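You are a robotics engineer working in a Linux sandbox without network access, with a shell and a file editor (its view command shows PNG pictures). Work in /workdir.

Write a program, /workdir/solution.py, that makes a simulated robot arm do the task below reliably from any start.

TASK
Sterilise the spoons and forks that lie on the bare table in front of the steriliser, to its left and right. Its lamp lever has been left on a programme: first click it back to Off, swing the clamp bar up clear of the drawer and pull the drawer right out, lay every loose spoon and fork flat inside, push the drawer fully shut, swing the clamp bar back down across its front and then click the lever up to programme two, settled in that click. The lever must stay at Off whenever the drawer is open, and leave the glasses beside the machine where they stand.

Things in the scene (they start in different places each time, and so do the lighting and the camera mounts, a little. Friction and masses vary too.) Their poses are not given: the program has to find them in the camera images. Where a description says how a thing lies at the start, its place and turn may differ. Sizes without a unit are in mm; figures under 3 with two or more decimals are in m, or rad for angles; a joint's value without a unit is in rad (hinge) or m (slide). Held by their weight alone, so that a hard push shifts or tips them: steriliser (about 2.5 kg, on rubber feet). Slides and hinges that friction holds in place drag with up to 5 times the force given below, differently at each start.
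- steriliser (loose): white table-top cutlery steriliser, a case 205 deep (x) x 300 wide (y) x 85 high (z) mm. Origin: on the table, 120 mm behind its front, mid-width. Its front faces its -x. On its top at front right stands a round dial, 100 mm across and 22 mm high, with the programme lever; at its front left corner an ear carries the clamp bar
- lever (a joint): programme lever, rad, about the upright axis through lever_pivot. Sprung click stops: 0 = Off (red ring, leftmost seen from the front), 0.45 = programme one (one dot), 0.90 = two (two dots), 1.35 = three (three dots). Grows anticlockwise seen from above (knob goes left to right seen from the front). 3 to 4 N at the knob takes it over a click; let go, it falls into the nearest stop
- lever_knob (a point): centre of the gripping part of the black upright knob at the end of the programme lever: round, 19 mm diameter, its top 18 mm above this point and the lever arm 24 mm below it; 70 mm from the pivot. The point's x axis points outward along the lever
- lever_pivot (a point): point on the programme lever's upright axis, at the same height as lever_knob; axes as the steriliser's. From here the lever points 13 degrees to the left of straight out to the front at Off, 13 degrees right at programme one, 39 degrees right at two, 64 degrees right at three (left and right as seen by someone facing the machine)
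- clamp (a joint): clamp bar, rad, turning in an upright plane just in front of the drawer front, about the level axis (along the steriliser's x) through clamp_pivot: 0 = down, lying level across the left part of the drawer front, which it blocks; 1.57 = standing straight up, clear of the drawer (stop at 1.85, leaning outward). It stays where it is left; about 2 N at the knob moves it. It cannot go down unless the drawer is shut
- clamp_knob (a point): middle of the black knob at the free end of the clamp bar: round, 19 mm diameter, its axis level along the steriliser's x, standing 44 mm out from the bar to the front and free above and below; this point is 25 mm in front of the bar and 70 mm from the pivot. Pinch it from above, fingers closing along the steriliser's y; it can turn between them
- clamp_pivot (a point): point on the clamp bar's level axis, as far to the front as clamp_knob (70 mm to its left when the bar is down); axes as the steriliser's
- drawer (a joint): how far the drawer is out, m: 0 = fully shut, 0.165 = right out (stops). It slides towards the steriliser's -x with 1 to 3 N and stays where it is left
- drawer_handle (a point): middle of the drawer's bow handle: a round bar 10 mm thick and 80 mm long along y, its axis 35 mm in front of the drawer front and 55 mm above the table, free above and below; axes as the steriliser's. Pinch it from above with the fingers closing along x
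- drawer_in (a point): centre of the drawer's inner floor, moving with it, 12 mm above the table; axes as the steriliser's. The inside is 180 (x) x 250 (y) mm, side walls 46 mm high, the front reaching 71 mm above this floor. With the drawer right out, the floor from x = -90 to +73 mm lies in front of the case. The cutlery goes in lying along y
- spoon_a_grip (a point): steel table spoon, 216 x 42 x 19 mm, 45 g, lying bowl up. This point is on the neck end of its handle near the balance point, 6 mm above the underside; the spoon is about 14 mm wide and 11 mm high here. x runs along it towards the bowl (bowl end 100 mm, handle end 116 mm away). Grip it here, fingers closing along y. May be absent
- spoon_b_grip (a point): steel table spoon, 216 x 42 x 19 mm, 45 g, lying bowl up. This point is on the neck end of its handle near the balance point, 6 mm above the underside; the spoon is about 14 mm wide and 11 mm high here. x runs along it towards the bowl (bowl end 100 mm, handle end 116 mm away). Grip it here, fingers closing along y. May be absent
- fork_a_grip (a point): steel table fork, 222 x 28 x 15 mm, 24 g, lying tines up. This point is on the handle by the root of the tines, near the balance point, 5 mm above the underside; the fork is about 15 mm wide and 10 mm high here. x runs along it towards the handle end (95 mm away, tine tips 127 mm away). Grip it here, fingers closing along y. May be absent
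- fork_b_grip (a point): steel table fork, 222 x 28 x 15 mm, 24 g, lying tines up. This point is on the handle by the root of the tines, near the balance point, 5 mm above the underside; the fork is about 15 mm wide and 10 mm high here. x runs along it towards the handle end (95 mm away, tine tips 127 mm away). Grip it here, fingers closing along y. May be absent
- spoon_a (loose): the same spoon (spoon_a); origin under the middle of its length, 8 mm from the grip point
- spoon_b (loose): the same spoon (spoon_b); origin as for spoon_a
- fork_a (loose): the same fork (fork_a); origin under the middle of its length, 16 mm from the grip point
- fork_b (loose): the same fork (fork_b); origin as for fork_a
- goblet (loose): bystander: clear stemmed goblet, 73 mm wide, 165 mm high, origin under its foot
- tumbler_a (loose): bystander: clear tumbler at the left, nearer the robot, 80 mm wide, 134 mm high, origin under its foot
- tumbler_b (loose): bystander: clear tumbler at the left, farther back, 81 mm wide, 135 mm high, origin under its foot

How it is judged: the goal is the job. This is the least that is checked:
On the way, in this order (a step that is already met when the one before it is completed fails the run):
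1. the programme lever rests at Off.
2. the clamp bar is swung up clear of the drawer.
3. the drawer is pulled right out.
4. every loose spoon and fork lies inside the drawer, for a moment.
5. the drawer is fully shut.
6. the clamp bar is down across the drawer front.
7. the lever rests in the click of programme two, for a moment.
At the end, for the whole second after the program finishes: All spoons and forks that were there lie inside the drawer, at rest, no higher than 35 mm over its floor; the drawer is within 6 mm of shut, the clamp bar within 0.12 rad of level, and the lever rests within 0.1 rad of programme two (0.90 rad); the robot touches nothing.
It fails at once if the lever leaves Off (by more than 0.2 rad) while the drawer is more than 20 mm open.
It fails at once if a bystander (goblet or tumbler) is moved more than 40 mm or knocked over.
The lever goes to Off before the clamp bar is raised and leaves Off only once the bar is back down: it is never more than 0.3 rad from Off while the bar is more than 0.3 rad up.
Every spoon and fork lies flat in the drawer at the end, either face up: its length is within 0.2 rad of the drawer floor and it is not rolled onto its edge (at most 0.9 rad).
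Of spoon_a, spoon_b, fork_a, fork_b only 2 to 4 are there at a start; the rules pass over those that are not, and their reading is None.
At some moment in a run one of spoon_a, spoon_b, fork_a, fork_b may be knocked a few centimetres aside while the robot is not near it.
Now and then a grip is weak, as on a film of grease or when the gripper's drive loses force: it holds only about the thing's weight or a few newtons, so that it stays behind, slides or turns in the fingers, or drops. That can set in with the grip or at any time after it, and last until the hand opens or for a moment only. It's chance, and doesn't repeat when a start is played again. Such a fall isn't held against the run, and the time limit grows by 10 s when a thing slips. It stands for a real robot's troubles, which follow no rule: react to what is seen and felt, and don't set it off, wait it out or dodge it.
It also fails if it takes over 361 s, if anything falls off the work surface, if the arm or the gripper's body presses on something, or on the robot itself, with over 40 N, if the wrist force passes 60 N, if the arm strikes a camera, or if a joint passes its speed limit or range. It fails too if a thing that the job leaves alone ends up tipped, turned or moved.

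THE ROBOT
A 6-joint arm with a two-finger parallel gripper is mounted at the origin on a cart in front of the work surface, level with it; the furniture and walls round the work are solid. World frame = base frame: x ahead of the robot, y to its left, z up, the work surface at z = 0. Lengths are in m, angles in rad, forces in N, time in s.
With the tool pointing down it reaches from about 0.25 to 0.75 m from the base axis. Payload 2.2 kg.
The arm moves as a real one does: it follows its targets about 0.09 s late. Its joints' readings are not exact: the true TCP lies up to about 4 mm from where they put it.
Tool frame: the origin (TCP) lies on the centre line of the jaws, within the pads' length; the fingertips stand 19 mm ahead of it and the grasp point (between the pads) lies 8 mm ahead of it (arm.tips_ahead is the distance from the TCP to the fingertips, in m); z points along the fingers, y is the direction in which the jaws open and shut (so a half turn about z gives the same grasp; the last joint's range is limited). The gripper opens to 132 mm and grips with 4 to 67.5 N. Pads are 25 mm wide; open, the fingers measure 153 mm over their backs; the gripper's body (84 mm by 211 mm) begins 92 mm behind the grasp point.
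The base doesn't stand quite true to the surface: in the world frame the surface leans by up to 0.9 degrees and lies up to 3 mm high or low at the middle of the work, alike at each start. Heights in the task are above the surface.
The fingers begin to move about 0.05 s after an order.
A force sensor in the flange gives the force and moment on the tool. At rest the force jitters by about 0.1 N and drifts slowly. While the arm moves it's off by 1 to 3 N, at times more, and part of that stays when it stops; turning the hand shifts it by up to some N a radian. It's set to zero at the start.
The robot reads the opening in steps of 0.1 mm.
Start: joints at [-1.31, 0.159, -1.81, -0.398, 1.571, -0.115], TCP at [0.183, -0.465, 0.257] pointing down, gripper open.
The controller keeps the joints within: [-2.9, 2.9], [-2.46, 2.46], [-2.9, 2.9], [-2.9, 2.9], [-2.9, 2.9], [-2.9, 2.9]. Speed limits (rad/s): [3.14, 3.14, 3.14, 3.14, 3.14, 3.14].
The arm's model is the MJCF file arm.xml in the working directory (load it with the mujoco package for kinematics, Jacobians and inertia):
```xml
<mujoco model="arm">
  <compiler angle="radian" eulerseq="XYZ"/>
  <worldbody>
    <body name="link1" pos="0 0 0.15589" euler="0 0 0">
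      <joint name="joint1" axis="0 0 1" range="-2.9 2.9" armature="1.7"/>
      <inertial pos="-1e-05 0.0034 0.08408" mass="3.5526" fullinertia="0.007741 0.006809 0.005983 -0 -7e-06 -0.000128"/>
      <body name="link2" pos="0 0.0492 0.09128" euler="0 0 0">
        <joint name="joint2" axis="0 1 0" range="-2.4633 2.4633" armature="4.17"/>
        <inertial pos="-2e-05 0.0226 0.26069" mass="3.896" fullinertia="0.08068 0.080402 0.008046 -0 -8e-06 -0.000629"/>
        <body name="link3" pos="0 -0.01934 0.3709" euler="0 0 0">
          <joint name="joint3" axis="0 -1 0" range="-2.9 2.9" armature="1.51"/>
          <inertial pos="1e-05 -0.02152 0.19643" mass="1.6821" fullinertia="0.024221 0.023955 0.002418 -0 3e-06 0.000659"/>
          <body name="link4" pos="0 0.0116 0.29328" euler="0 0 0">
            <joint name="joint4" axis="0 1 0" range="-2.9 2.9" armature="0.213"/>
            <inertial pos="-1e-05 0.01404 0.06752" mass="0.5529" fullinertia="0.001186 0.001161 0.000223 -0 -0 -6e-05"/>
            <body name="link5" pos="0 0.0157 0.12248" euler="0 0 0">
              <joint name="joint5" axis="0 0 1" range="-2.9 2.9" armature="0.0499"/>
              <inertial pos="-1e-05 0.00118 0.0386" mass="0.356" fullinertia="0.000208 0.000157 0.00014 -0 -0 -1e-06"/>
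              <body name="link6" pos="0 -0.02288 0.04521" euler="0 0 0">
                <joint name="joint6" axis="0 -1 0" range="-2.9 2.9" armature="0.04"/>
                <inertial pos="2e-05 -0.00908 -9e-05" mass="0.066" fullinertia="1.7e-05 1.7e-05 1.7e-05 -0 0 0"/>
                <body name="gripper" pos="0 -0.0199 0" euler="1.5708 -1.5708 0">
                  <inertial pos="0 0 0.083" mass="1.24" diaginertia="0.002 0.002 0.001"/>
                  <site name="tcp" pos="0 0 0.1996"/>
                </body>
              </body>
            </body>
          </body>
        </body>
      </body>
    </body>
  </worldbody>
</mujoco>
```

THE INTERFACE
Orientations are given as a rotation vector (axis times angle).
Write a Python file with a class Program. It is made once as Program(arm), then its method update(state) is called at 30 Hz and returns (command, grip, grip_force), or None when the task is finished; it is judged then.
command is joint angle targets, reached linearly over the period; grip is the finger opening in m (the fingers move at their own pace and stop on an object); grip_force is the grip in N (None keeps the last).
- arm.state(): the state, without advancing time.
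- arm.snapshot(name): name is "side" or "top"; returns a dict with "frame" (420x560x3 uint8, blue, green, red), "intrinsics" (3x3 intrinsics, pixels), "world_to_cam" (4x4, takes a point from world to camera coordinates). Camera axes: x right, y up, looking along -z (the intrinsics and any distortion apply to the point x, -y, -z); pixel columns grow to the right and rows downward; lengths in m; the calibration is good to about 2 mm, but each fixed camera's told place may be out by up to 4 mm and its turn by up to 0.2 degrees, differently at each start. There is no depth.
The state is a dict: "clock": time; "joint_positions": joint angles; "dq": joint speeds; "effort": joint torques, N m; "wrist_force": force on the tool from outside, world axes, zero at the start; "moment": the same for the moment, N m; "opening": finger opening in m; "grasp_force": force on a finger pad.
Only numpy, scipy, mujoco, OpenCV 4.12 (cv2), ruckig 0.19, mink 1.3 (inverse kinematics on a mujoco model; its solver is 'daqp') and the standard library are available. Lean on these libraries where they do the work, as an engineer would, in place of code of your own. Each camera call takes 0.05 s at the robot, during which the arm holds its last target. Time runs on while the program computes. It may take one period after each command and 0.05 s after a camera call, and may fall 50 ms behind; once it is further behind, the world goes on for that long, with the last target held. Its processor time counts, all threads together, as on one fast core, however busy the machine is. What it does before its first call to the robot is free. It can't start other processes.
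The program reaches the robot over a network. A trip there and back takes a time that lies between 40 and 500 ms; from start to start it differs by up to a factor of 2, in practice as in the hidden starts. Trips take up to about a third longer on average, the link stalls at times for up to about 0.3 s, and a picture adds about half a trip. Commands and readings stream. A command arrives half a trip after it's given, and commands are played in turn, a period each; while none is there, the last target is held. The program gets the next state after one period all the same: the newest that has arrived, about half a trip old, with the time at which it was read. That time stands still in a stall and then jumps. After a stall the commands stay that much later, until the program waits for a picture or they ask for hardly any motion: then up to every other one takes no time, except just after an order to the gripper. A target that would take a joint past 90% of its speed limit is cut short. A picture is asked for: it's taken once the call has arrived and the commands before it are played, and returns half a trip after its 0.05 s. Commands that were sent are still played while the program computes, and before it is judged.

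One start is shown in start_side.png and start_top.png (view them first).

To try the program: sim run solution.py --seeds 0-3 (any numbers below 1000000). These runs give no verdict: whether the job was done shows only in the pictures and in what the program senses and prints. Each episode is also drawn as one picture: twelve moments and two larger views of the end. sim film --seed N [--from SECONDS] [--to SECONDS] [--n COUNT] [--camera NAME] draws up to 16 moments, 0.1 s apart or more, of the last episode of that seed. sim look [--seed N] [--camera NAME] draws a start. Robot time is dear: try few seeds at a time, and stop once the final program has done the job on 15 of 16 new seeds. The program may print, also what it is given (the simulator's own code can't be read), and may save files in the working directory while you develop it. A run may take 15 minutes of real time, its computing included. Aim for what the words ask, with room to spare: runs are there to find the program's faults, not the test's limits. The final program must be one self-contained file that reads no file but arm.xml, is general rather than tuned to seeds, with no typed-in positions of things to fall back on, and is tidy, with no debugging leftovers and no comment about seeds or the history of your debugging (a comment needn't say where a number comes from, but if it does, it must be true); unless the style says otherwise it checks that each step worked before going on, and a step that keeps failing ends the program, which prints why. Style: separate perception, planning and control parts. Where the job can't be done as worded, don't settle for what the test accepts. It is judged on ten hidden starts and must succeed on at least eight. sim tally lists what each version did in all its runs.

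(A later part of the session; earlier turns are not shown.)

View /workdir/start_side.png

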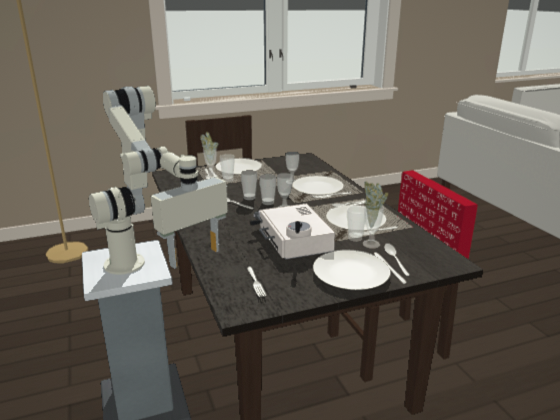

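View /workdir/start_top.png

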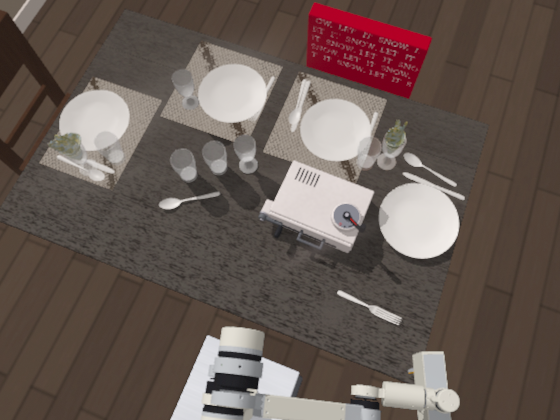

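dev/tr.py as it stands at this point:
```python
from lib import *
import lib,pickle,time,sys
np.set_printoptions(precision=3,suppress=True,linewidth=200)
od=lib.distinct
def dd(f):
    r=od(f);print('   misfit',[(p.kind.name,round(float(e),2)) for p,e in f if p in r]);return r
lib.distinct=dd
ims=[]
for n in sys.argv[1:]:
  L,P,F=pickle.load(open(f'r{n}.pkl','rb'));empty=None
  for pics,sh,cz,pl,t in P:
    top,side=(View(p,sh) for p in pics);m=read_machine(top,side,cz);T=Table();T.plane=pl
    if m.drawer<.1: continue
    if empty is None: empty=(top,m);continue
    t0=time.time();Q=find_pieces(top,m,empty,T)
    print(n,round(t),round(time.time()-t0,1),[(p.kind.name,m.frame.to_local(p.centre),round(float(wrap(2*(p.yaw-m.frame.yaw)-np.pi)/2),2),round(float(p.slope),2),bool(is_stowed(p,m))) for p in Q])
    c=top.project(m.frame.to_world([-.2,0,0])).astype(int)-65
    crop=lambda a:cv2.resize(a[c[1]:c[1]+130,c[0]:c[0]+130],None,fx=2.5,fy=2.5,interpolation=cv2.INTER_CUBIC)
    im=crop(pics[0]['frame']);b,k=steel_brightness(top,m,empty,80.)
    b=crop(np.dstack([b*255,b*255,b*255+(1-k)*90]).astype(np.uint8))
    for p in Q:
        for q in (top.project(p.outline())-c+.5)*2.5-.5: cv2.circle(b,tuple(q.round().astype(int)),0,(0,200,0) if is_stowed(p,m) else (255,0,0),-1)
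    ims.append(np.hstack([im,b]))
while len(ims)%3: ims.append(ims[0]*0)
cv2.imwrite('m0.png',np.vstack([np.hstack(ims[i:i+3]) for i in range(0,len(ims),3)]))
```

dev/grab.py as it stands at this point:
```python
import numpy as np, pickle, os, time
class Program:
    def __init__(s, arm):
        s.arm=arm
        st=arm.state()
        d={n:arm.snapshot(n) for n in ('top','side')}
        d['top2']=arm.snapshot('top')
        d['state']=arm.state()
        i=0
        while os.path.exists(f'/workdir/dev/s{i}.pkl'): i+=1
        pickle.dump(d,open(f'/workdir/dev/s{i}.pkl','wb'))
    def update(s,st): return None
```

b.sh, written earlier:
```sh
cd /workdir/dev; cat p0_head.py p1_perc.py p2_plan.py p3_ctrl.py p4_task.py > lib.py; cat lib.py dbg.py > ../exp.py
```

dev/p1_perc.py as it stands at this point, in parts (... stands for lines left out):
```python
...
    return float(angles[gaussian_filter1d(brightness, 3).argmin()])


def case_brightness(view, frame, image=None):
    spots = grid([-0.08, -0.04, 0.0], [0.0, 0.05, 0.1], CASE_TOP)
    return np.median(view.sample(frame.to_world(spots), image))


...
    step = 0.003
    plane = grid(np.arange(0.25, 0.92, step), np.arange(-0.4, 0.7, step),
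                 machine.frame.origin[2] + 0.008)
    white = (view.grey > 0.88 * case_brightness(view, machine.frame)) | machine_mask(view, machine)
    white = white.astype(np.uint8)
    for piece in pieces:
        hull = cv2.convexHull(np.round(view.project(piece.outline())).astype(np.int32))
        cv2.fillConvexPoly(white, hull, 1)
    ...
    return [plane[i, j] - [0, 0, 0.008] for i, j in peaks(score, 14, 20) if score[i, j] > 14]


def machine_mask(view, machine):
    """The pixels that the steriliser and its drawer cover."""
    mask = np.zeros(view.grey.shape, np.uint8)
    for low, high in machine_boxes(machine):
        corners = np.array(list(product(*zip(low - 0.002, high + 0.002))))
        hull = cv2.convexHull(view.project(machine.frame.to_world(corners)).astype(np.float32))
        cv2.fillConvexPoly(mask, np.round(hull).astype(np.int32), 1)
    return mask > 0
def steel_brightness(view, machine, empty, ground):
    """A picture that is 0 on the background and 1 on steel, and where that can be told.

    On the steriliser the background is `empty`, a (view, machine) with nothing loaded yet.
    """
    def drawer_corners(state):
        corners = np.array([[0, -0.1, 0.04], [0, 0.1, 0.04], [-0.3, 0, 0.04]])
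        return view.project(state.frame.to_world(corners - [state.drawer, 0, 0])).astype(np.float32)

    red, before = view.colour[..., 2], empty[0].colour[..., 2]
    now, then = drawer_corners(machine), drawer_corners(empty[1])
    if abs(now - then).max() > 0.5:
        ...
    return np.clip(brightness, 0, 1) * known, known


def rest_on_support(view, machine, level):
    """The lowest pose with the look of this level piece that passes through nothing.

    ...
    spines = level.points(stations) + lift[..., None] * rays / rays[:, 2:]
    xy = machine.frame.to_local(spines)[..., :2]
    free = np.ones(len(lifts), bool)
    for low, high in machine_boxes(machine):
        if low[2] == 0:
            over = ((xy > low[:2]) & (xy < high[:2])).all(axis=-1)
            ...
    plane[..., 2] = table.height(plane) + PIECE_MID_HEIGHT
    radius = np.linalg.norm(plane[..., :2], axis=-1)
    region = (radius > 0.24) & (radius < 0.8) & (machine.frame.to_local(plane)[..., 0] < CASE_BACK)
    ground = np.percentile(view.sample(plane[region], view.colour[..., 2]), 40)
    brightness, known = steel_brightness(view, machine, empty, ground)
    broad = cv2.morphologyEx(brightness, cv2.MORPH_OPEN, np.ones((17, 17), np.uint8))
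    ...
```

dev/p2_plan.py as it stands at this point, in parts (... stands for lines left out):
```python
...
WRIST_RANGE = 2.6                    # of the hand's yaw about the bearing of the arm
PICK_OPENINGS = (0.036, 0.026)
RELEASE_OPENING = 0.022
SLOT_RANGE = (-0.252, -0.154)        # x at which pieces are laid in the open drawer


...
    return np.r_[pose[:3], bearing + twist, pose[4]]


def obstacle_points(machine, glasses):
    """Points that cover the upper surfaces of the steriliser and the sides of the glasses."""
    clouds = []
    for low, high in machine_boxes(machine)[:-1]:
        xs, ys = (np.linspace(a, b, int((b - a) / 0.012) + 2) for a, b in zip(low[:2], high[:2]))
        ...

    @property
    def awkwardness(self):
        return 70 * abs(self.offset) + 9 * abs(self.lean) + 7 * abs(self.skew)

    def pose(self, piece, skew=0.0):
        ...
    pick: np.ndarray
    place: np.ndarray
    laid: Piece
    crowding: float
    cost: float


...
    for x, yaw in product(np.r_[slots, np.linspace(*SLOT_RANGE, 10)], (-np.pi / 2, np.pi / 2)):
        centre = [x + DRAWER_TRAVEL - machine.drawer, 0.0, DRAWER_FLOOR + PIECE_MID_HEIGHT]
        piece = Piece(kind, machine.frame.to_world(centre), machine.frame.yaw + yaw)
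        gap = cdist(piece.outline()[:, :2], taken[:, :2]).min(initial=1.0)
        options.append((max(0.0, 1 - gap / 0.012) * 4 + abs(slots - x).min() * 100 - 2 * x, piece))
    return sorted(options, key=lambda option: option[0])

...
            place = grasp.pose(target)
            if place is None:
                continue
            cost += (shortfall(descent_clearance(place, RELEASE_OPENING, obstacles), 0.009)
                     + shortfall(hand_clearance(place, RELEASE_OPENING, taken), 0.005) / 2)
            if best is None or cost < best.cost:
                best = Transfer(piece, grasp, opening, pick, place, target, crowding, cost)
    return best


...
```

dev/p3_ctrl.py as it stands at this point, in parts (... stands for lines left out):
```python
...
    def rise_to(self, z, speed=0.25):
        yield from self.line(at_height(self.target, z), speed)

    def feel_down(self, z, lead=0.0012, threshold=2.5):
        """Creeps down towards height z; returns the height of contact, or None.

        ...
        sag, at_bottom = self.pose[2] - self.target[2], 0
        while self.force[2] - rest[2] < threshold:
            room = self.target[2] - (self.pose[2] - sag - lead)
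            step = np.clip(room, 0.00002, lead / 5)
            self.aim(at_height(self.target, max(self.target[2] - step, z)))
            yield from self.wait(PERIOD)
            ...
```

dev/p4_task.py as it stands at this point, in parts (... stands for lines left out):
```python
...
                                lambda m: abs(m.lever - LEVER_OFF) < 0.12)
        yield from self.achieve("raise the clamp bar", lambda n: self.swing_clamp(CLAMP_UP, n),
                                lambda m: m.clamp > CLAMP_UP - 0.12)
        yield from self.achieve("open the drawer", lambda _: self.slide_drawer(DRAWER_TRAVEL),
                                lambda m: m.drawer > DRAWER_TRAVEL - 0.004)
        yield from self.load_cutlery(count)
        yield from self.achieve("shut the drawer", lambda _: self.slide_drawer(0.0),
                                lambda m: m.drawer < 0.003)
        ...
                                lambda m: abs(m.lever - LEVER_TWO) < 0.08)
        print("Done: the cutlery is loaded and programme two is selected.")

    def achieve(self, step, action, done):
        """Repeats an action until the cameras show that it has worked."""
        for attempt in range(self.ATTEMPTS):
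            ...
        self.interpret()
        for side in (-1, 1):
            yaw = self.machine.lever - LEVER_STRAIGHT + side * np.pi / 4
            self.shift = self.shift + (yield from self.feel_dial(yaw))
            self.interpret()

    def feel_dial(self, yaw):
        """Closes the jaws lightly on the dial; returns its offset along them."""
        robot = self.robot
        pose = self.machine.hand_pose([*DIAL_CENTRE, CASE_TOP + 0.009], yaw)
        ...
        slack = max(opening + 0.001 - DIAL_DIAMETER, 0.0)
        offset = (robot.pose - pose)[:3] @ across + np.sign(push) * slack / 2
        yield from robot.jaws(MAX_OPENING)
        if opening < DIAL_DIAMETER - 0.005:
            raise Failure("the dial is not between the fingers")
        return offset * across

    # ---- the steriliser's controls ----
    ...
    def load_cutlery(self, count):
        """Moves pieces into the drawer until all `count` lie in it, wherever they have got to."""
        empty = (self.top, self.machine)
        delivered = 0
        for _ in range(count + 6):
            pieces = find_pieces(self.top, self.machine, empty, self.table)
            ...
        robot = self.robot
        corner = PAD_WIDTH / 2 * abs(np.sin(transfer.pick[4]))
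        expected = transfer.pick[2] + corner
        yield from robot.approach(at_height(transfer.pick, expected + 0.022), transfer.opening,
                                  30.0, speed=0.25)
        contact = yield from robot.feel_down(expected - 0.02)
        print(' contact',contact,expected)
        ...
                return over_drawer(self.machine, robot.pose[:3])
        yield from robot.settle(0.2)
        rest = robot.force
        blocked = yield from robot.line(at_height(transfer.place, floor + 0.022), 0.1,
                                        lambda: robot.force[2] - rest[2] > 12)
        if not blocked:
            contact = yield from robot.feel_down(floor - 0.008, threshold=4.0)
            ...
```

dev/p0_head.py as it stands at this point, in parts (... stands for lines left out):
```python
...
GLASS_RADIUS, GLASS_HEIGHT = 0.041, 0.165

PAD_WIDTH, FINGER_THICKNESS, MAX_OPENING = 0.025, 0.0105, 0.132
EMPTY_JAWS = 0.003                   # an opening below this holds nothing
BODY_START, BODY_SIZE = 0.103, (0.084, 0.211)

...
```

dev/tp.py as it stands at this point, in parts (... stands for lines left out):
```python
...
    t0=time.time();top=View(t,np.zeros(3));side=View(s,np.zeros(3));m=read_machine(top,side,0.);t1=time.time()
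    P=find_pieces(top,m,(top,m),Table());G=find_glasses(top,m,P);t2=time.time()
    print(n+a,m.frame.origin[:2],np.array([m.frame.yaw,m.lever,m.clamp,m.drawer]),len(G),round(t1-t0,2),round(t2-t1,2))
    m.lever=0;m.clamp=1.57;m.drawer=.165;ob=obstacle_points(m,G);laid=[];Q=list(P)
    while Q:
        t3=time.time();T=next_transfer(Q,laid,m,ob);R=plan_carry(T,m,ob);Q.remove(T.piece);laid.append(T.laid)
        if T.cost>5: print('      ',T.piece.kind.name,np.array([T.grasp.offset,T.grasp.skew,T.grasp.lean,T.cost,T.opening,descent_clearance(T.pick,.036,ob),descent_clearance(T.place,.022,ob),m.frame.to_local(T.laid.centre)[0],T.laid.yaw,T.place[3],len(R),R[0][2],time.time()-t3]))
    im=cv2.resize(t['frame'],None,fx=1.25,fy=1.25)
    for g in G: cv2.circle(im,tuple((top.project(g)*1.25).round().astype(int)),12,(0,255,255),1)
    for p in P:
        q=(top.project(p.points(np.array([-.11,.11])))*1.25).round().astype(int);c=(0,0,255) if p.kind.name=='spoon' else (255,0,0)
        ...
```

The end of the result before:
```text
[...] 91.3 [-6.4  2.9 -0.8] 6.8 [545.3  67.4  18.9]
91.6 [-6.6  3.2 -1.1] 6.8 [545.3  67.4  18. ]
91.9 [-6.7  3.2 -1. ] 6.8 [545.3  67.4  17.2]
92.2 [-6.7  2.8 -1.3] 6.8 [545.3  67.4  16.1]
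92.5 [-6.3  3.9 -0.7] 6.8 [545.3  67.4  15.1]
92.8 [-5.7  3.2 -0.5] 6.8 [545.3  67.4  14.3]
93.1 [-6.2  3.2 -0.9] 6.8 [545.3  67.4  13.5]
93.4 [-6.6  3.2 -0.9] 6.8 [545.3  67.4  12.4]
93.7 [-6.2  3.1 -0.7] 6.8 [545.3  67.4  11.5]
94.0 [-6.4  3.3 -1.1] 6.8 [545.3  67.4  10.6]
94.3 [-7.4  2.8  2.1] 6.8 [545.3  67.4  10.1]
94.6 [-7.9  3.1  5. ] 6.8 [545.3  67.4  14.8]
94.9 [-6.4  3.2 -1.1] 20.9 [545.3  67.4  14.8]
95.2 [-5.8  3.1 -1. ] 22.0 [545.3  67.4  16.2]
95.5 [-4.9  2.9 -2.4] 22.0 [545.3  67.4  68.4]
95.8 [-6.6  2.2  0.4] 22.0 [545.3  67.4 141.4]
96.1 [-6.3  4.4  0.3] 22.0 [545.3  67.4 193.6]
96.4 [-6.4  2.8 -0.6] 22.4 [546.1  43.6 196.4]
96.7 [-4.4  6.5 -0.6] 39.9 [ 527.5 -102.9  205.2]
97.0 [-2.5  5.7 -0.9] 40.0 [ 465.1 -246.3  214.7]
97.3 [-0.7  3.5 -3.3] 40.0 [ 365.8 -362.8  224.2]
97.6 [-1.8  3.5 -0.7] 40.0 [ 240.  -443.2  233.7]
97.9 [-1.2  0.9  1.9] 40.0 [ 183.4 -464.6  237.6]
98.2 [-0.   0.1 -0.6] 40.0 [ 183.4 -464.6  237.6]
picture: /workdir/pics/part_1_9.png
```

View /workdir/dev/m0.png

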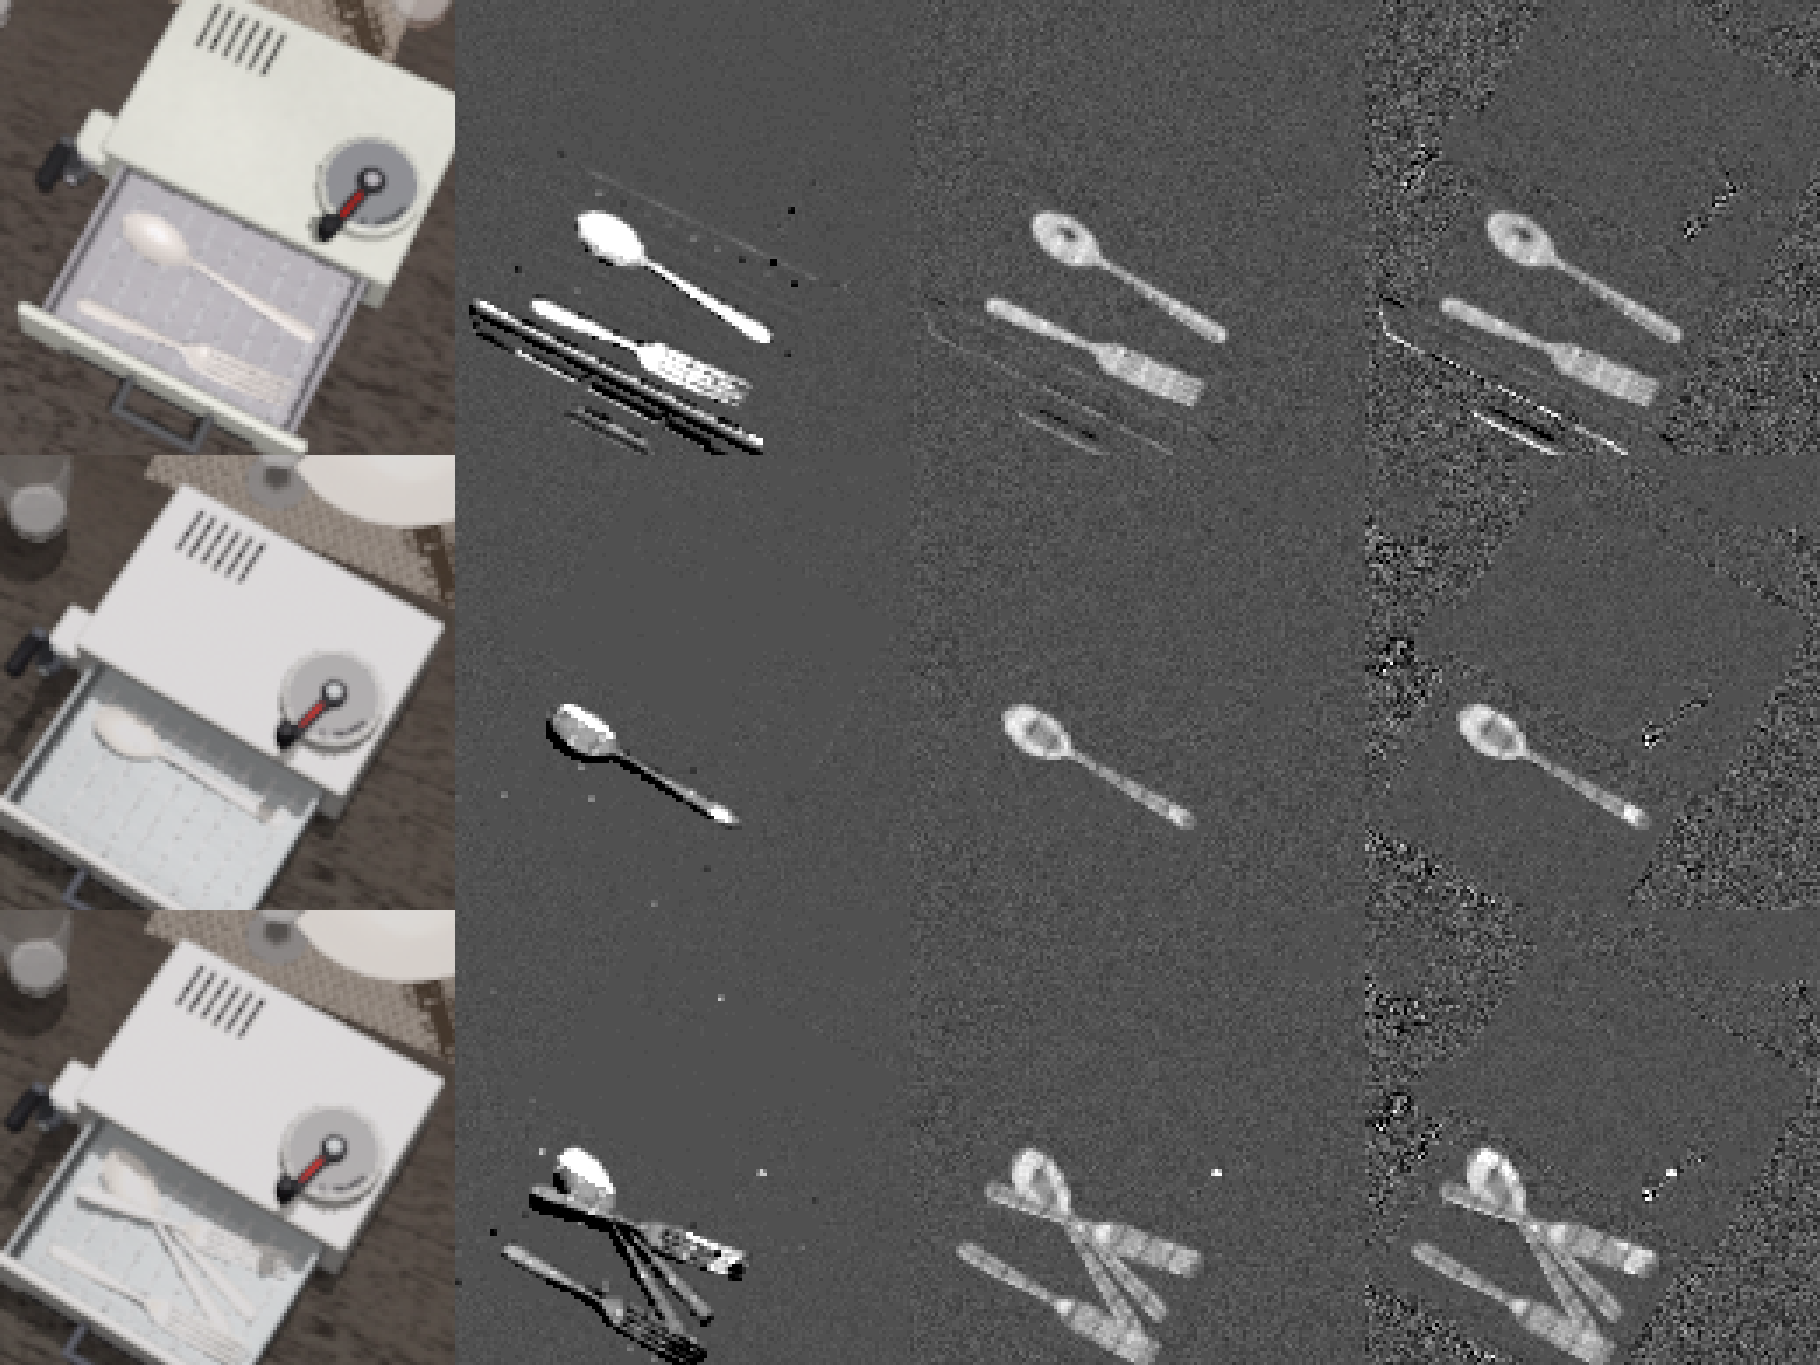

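```bash
cd /workdir/dev; python - <<'E'
s=open('p1_perc.py').read()
a=s.index('    red, before = view.colour');b=s.index('def rest_on_support')
s=s[:a]+'''    before = empty[0].colour
    now, then = drawer_corners(machine), drawer_corners(empty[1])
    if abs(now - then).max() > 0.5:
        before = cv2.warpAffine(before, cv2.getAffineTransform(then, now), view.grey.shape[::-1])
    warmer = (view.colour - before) @ [-0.5, -0.5, 1.0]
    brighter = view.grey - cv2.dilate(before.mean(axis=2), np.ones((3, 3), np.uint8))
    change = np.maximum((warmer - 1) / 4, (brighter - 25) / 40)
    contrast = (view.grey - ground) / (case_brightness(view, machine.frame) - ground)
    boxes = machine_boxes(machine)
    brightness = np.where(box_mask(view, machine.frame, boxes), change, (contrast - 0.12) / 0.6)
    screened = box_mask(view, machine.frame, boxes[boxes[:, 1, 2] > DRAWER_WALL_TOP])
    return np.clip(brightness, 0, 1), (~screened | (brightness > 0.5)).astype(np.float32)


'''+s[b:]
s=s.replace('''    On the steriliser the background is `empty`, a (view, machine) with nothing loaded yet.
''','''    On the table steel is brighter. In the drawer it may only be warmer in tint, which shows
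    against `empty`, a (view, machine) from before anything was loaded.
''')
s=s.replace('''def machine_mask(view, machine):
    """The pixels that the steriliser and its drawer cover."""''','''def box_mask(view, frame, boxes):
    """The pixels that these boxes cover."""''').replace('''    for low, high in machine_boxes(machine):
        corners''','''    for low, high in boxes:
        corners''').replace("view.project(machine.frame.to_world(corners)).astype(np.float32))","view.project(frame.to_world(corners)).astype(np.float32))")
s=s.replace('''    white = (view.grey > 0.88 * case_brightness(view, machine.frame)) | machine_mask(view, machine)
    white = white.astype(np.uint8)
''','''    white = ((view.grey > 0.88 * case_brightness(view, machine.frame))
             | box_mask(view, machine.frame, machine_boxes(machine))).astype(np.uint8)
''')
s=s.replace("view.sample(plane[region], view.colour[..., 2]), 40)","view.sample(plane[region]), 40)")
s=s.replace("def case_brightness(view, frame, image=None):","def case_brightness(view, frame):").replace("frame.to_world(spots), image)","frame.to_world(spots))")
s=s.replace('''def box_mask''','''def find_plates(view, machine):
    """Points on the rims of broad white things on the table."""
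    plane = grid(np.arange(0.3, 0.9, 0.006), np.arange(-0.6, 0.7, 0.006), 0.025)
    white = ((view.grey > 0.8 * case_brightness(view, machine.frame))
             & ~box_mask(view, machine.frame, machine_boxes(machine)))
    broad = cv2.morphologyEx(view.sample(plane, white.astype(np.uint8)), cv2.MORPH_OPEN,
                             cv2.getStructuringElement(cv2.MORPH_ELLIPSE, (17, 17)))
    return plane[broad > cv2.erode(broad, np.ones((3, 3), np.uint8))]


def box_mask''')
open('p1_perc.py','w').write(s)

s=open('p2_plan.py').read()
s=s.replace('''def obstacle_points(machine, glasses):
    """Points that cover the upper surfaces of the steriliser and the sides of the glasses."""
    clouds = []''','''def obstacle_points(machine, glasses, plates):
    """Points on the top of the steriliser, the sides of the glasses and the plates' rims."""
    clouds = [plates]''').replace("(-0.252, -0.154)","(-0.253, -0.156)")
s=s.replace('''        gap = cdist(piece.outline()[:, :2], taken[:, :2]).min(initial=1.0)
        options.append((max(0.0, 1 - gap / 0.012) * 4 + abs(slots - x).min() * 100 - 2 * x, piece))''','''        gaps = cdist(piece.outline()[:, :2], taken[:, :2]).min(axis=1, initial=1.0)
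        closeness = 4 * max(0.0, 1 - gaps.min() / 0.01) + 30 * np.mean(gaps < 0.004)
        options.append((closeness + 100 * abs(slots - x).min() - 2 * x, piece))''')
s=s.replace('''    crowding: float
''','''    crowding: float                  # by other pieces, at the pick
    cramped: bool                    # the fingers may land on a piece in the drawer
''')
s=s.replace('''            cost += (shortfall(descent_clearance(place, RELEASE_OPENING, obstacles), 0.009)
                     + shortfall(hand_clearance(place, RELEASE_OPENING, taken), 0.005) / 2)''','''            room = hand_clearance(place, RELEASE_OPENING, taken)
            cost += (shortfall(descent_clearance(place, RELEASE_OPENING, obstacles), 0.009)
                     + min(shortfall(room, 0.005) / 2, 10))''').replace("best = Transfer(piece, grasp, opening, pick, place, target, crowding, cost)","best = Transfer(piece, grasp, opening, pick, place, target, crowding,\n                                room < 0.004, cost)")
s=s.replace("return 70 * abs(self.offset) + 9 * abs(self.lean) + 7 * abs(self.skew)","return (70 * abs(self.offset) + 9 * abs(self.lean) + 7 * abs(self.skew)\n                + 10 * abs(self.lean * self.skew))")
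open('p2_plan.py','w').write(s)

s=open('p3_ctrl.py').read()
s=s.replace("lead=0.0012,","lead=0.0016,").replace("np.clip(room, 0.00002, lead / 5)","np.clip(room, 0.00002, 0.005 * PERIOD)")
open('p3_ctrl.py','w').write(s)

s=open('p4_task.py').read()
s=s.replace('''            self.shift = self.shift + (yield from self.feel_dial(yaw))
''','''            for _ in range(self.ATTEMPTS):
                offset = yield from self.feel_dial(yaw)
                if offset is not None:
                    break
            else:
                raise Failure("the fingers cannot feel the dial")
            self.shift = self.shift + offset
''').replace("returns its offset along them.","returns its offset along them, or None.").replace('''        if opening < DIAL_DIAMETER - 0.005:
            raise Failure("the dial is not between the fingers")
''','''        if opening < DIAL_DIAMETER - 0.005 or (slack > 0.002 and abs(push) < 2.5):
            return None
''')
a=s.index("        delivered = 0");b=s.index("    def pick")
s=s[:a]+'''        stowed = []
        for _ in range(count + 6):
            pieces = find_pieces(self.top, self.machine, empty, self.table)
            seen = [piece for piece in pieces if is_stowed(piece, self.machine)]
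            loose = [piece for piece in pieces if piece not in seen]
            stowed = merge_stowed(seen, stowed, count - len(loose))
            print('  laid',len(stowed),[(p.kind.name,self.machine.frame.to_local(p.centre),round(float(wrap(2*(p.yaw-self.machine.frame.yaw)-np.pi)/2),2)) for p in seen],'loose',[(p.kind.name,self.machine.frame.to_local(p.centre),round(float(p.slope),2)) for p in loose])
            if not loose:
                if len(stowed) < count:
                    raise Failure("a piece of cutlery has gone out of sight")
                return
            if self.machine.drawer < DRAWER_TRAVEL - 0.008:
                yield from self.open_drawer()
                continue
            obstacles = obstacle_points(self.machine, find_glasses(self.top, self.machine, pieces),
                                        find_plates(self.top, self.machine))
            transfer = next_transfer(loose, stowed, self.machine, obstacles)
            route = plan_carry(transfer, self.machine, obstacles)
            print(transfer.piece.kind.name,transfer.grasp,round(transfer.cost,1),transfer.opening,self.machine.frame.to_local(transfer.laid.centre),len(route),route[0][2],transfer.cramped)
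            if (yield from self.pick(transfer)) and (yield from self.lay(transfer, route)):
                stowed.append(transfer.laid)
            yield from self.look()
        raise Failure("the cutlery keeps missing the drawer")

'''+s[b:]
s=s.replace('''        yield from self.achieve("open the drawer", lambda _: self.slide_drawer(DRAWER_TRAVEL),
                                lambda m: m.drawer > DRAWER_TRAVEL - 0.004)
''','''        yield from self.open_drawer()
''').replace('''    def achieve(''','''    def open_drawer(self):
        yield from self.achieve("open the drawer", lambda _: self.slide_drawer(DRAWER_TRAVEL),
                                lambda m: m.drawer > DRAWER_TRAVEL - 0.004)

    def achieve(''')
s=s.replace('''        yield from robot.approach(at_height(transfer.pick, expected + 0.022), transfer.opening,
                                  30.0, speed=0.25)''','''        doubtful = transfer.crowding > 2 or transfer.piece.slope
        above = at_height(transfer.pick, expected + (0.024 if doubtful else 0.013))
        yield from robot.approach(above, transfer.opening, 30.0, speed=0.25)''').replace("transfer.piece.slope\n","abs(transfer.piece.slope) > 0.02\n")
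s=s.replace('''        blocked = yield from robot.line(at_height(transfer.place, floor + 0.022), 0.1,
                                        lambda: robot.force[2] - rest[2] > 12)''','''        above = at_height(transfer.place, floor + (0.024 if transfer.cramped else 0.01))
        blocked = yield from robot.line(above, 0.08, lambda: robot.force[2] - rest[2] > 12)''')
open('p4_task.py','w').write(s)
s=open('p1_perc.py').read()
s+='''def merge_stowed(seen, remembered, most):
    """The pieces seen in the drawer, made up with those put there that others now hide."""
    missing = max(min(len(remembered), most) - len(seen), 0)
    unseen = sorted(remembered, key=lambda piece: max((overlap(piece, s) for s in seen), default=0))
    return seen + unseen[:missing]


'''
open('p1_perc.py','w').write(s)
s=open('p0_head.py').read().replace("EMPTY_JAWS = 0.003 ","EMPTY_JAWS = 0.0015");open('p0_head.py','w').write(s)
s=open('tp.py').read().replace("obstacle_points(m,G)","obstacle_points(m,G,find_plates(top,m))").replace("    for g in G:","    for g in find_plates(top,m): cv2.circle(im,tuple((top.project(g)*1.25).round().astype(int)),1,(255,0,255),1)\n    for g in G:");open('tp.py','w').write(s)
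import pickle
F=pickle.load(open('r1.pkl','rb'))[2];print(min(f[2] for f in F))
E
sh b.sh; python tr.py 0 1; cp m0.png m1.png; cd ..; sim run dev/grab.py --seeds 16-35 | grep -c ran; cd dev; python tp.py 16 36 | sed 's/np.float64//g' | cut -c1-170
```

View /workdir/dev/m0.png

View /workdir/dev/m1.png

```text
0.000428
   misfit [('fork', 0.07), ('spoon', 0.08)]
0 101 2.8 [('fork', array([-0.243,  0.416,  0.007]), 1.54, 0.0, False), ('spoon', array([-0.165,  0.002,  0.019]), -0.11, 0.0, True)]
   misfit [('spoon', 0.08), ('fork', 0.06)]
0 126 1.8 [('fork', array([-0.242,  0.003,  0.019]), 0.04, 0.0, True), ('spoon', array([-0.164,  0.002,  0.019]), -0.11, 0.0, True)]
   misfit [('spoon', 0.11), ('spoon', 0.05), ('fork', 0.1), ('fork', 0.12)]
1 98 1.9 [('spoon', array([-0.163, -0.448,  0.011]), -0.06, 0.0, False), ('fork', array([-0.381,  0.292,  0.006]), -0.68, 0.0, False), ('spoon', array([-0.153,  0.002,  0.02 ]), -0.01, 0.0, True), ('fork', array([-0.34 ,  0.276,  0.006]), -0.99, 0.0, False)]
   misfit [('fork', 0.1), ('fork', 0.12), ('spoon', 0.2)]
1 128 1.7 [('fork', array([-0.381,  0.291,  0.007]), -0.68, 0.0, False), ('fork', array([-0.34 ,  0.276,  0.007]), -0.99, 0.0, False), ('spoon', array([-0.158,  0.002,  0.02 ]), -0.09, 0.0, True)]
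   misfit [('fork', 0.06), ('fork', 0.06), ('spoon', 0.2)]
1 147 2.0 [('fork', array([-0.381,  0.291,  0.008]), -0.68, 0.0, False), ('fork', array([-0.338,  0.266,  0.008]), -0.61, 0.0, False), ('spoon', array([-0.158,  0.002,  0.02 ]), -0.09, 0.0, True)]
   misfit [('fork', 0.06), ('fork', 0.18), ('spoon', 0.22)]
1 177 2.5 [('fork', array([-0.338,  0.266,  0.008]), -0.61, 0.0, False), ('fork', array([-0.161,  0.007,  0.02 ]), 0.18, 0.0, True), ('spoon', array([-0.181,  0.004,  0.02 ]), -0.5, 0.0, True)]
   misfit [('fork', 0.1), ('fork', 0.18)]
1 204 2.9 [('fork', array([-0.242, -0.004,  0.021]), 0.01, 0.0, True), ('fork', array([-0.16 ,  0.006,  0.02 ]), 0.18, 0.0, True)]
20
   misfit [('fork', (0.05)), ('spoon', (0.04)), ('fork', (0.07)), ('spoon', (0.05))]16 [0.668 0.089] [ 0.121  0.422 -0.04  -0.   ] 9 0.11 2.37
       fork [ 0.     0.     0.     5.866  0.036  0.039  0.019 -0.188 -1.45  -1.45   2.     0.11   0.253]
   misfit [('spoon', (0.06)), ('fork', (0.06)), ('fork', (0.06))]17 [0.738 0.061] [-0.022  0.889 -0.07   0.   ] 13 0.1 1.5
   misfit [('spoon', (0.05)), ('fork', (0.05)), ('fork', (0.06)), ('spoon', (0.06))]18 [0.649 0.052] [-0.099  1.364 -0.04  -0.   ] 11 0.09 1.43
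       spoon [ 0.012  0.    -0.2    7.616  0.036  0.004  0.02  -0.188  1.472 -1.67   4.     0.195  0.342]
       fork [ 0.     0.     0.     6.193  0.036  0.022  0.028 -0.221 -1.67  -1.67   2.     0.11   0.056]
   misfit [('fork', (0.06)), ('spoon', (0.05)), ('spoon', (0.05))]19 [0.741 0.03 ] [ 0.003  0.894 -0.03  -0.001] 9 0.11 1.83
   misfit [('fork', (0.06)), ('fork', (0.06)), ('spoon', (0.07)), ('spoon', (0.08))]20 [ 0.707 -0.005] [ 0.037  0.916 -0.02   0.   ] 11 0.1 1.95
       spoon [-0.04   0.     0.2    5.185  0.036  0.017  0.015 -0.156 -1.534  1.608  4.     0.195  0.353]
       fork [ 0.     0.     0.     5.866  0.036  0.09   0.019 -0.188 -1.534 -1.534  2.     0.11   0.217]
   misfit [('fork', (0.06)), ('spoon', (0.06))]21 [0.758 0.056] [ 0.001  0.937 -0.1   -0.   ] 9 0.13 2.57
       spoon [-0.07   0.2    0.     6.626  0.044  0.02   0.022 -0.163 -1.57  -1.57   4.     0.085  0.317]
   misfit [('spoon', (0.08)), ('spoon', (0.06))]22 [ 0.684 -0.023] [-0.074  0.886 -0.02   0.001] 14 0.08 1.75
   misfit [('spoon', (0.06)), ('fork', (0.08))]23 [ 0.688 -0.035] [-0.017  0.905 -0.04   0.001] 14 0.09 2.47
   misfit [('spoon', (0.07)), ('fork', (0.07))]24 [0.654 0.107] [ 0.016  0.891 -0.07   0.001] 10 0.15 2.7
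       spoon [ 0.     0.     0.2    5.562  0.036  0.008  0.02  -0.163  1.587  1.587  4.     0.195  0.252]
   misfit [('spoon', (0.06)), ('spoon', (0.06)), ('fork', (0.06))]25 [ 0.741 -0.04 ] [-0.022  0.426  0.    -0.002] 14 0.1 2.29
   misfit [('spoon', (0.05)), ('spoon', (0.05)), ('fork', (0.07))]26 [ 0.642 -0.037] [-0.078  0.902 -0.05   0.001] 14 0.09 2.48
   misfit [('spoon', (0.05)), ('fork', (0.1)), ('spoon', (0.08))]27 [0.702 0.027] [ 0.106  0.914 -0.1   -0.   ] 14 0.11 3.53
       fork [-0.04   0.     0.4    6.903  0.036  0.021  0.009 -0.243 -1.465 -1.465  4.     0.195  0.568]
   misfit [('spoon', (0.05)), ('fork', (0.06)), ('spoon', (0.06))]28 [0.682 0.096] [-0.108  0.424 -0.06   0.001] 11 0.1 3.03
   misfit [('spoon', (0.05)), ('fork', (0.07))]29 [ 0.689 -0.006] [ 0.025  0.427 -0.02  -0.001] 12 0.11 3.92
   misfit [('fork', (0.06)), ('spoon', (0.06))]30 [0.675 0.111] [ 0.007  0.4   -0.1    0.   ] 14 0.13 3.61
   misfit [('spoon', (0.06)), ('spoon', (0.05)), ('fork', (0.06))]31 [0.686 0.023] [-0.086  0.435 -0.11   0.001] 11 0.09 3.17
       spoon [-0.055  0.    -0.2   39.843  0.036 -0.003  0.019 -0.203 -1.656 -1.656  4.     0.195  0.52 ]
   misfit [('fork', (0.06)), ('spoon', (0.06)), ('spoon', (0.07)), ('fork', (0.07))]32 [0.642 0.112] [-0.11   0.445 -0.05   0.002] 10 0.09 2.23
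   misfit [('spoon', (0.08)), ('fork', (0.06)), ('fork', (0.08))]33 [0.644 0.044] [-0.109  0.422 -0.05   0.001] 14 0.12 1.69
       fork [-0.07   0.    -0.4   12.992  0.036  0.013  0.006 -0.243  1.462  1.462  4.     0.195  1.261]
   misfit [('fork', (0.06)), ('spoon', (0.1))]34 [0.631 0.091] [ 0.039  0.878 -0.07   0.001] 14 0.09 2.04
   misfit [('fork', (0.06)), ('spoon', (0.04)), ('fork', (0.06)), ('spoon', (0.04))]35 [0.689 0.081] [ 0.089  0.478 -0.04   0.   ] 10 0.09 1.51
       fork [ 0.     0.     0.     6.129  0.036  0.117  0.019 -0.188 -1.482 -1.482  4.     0.11   0.137]
```

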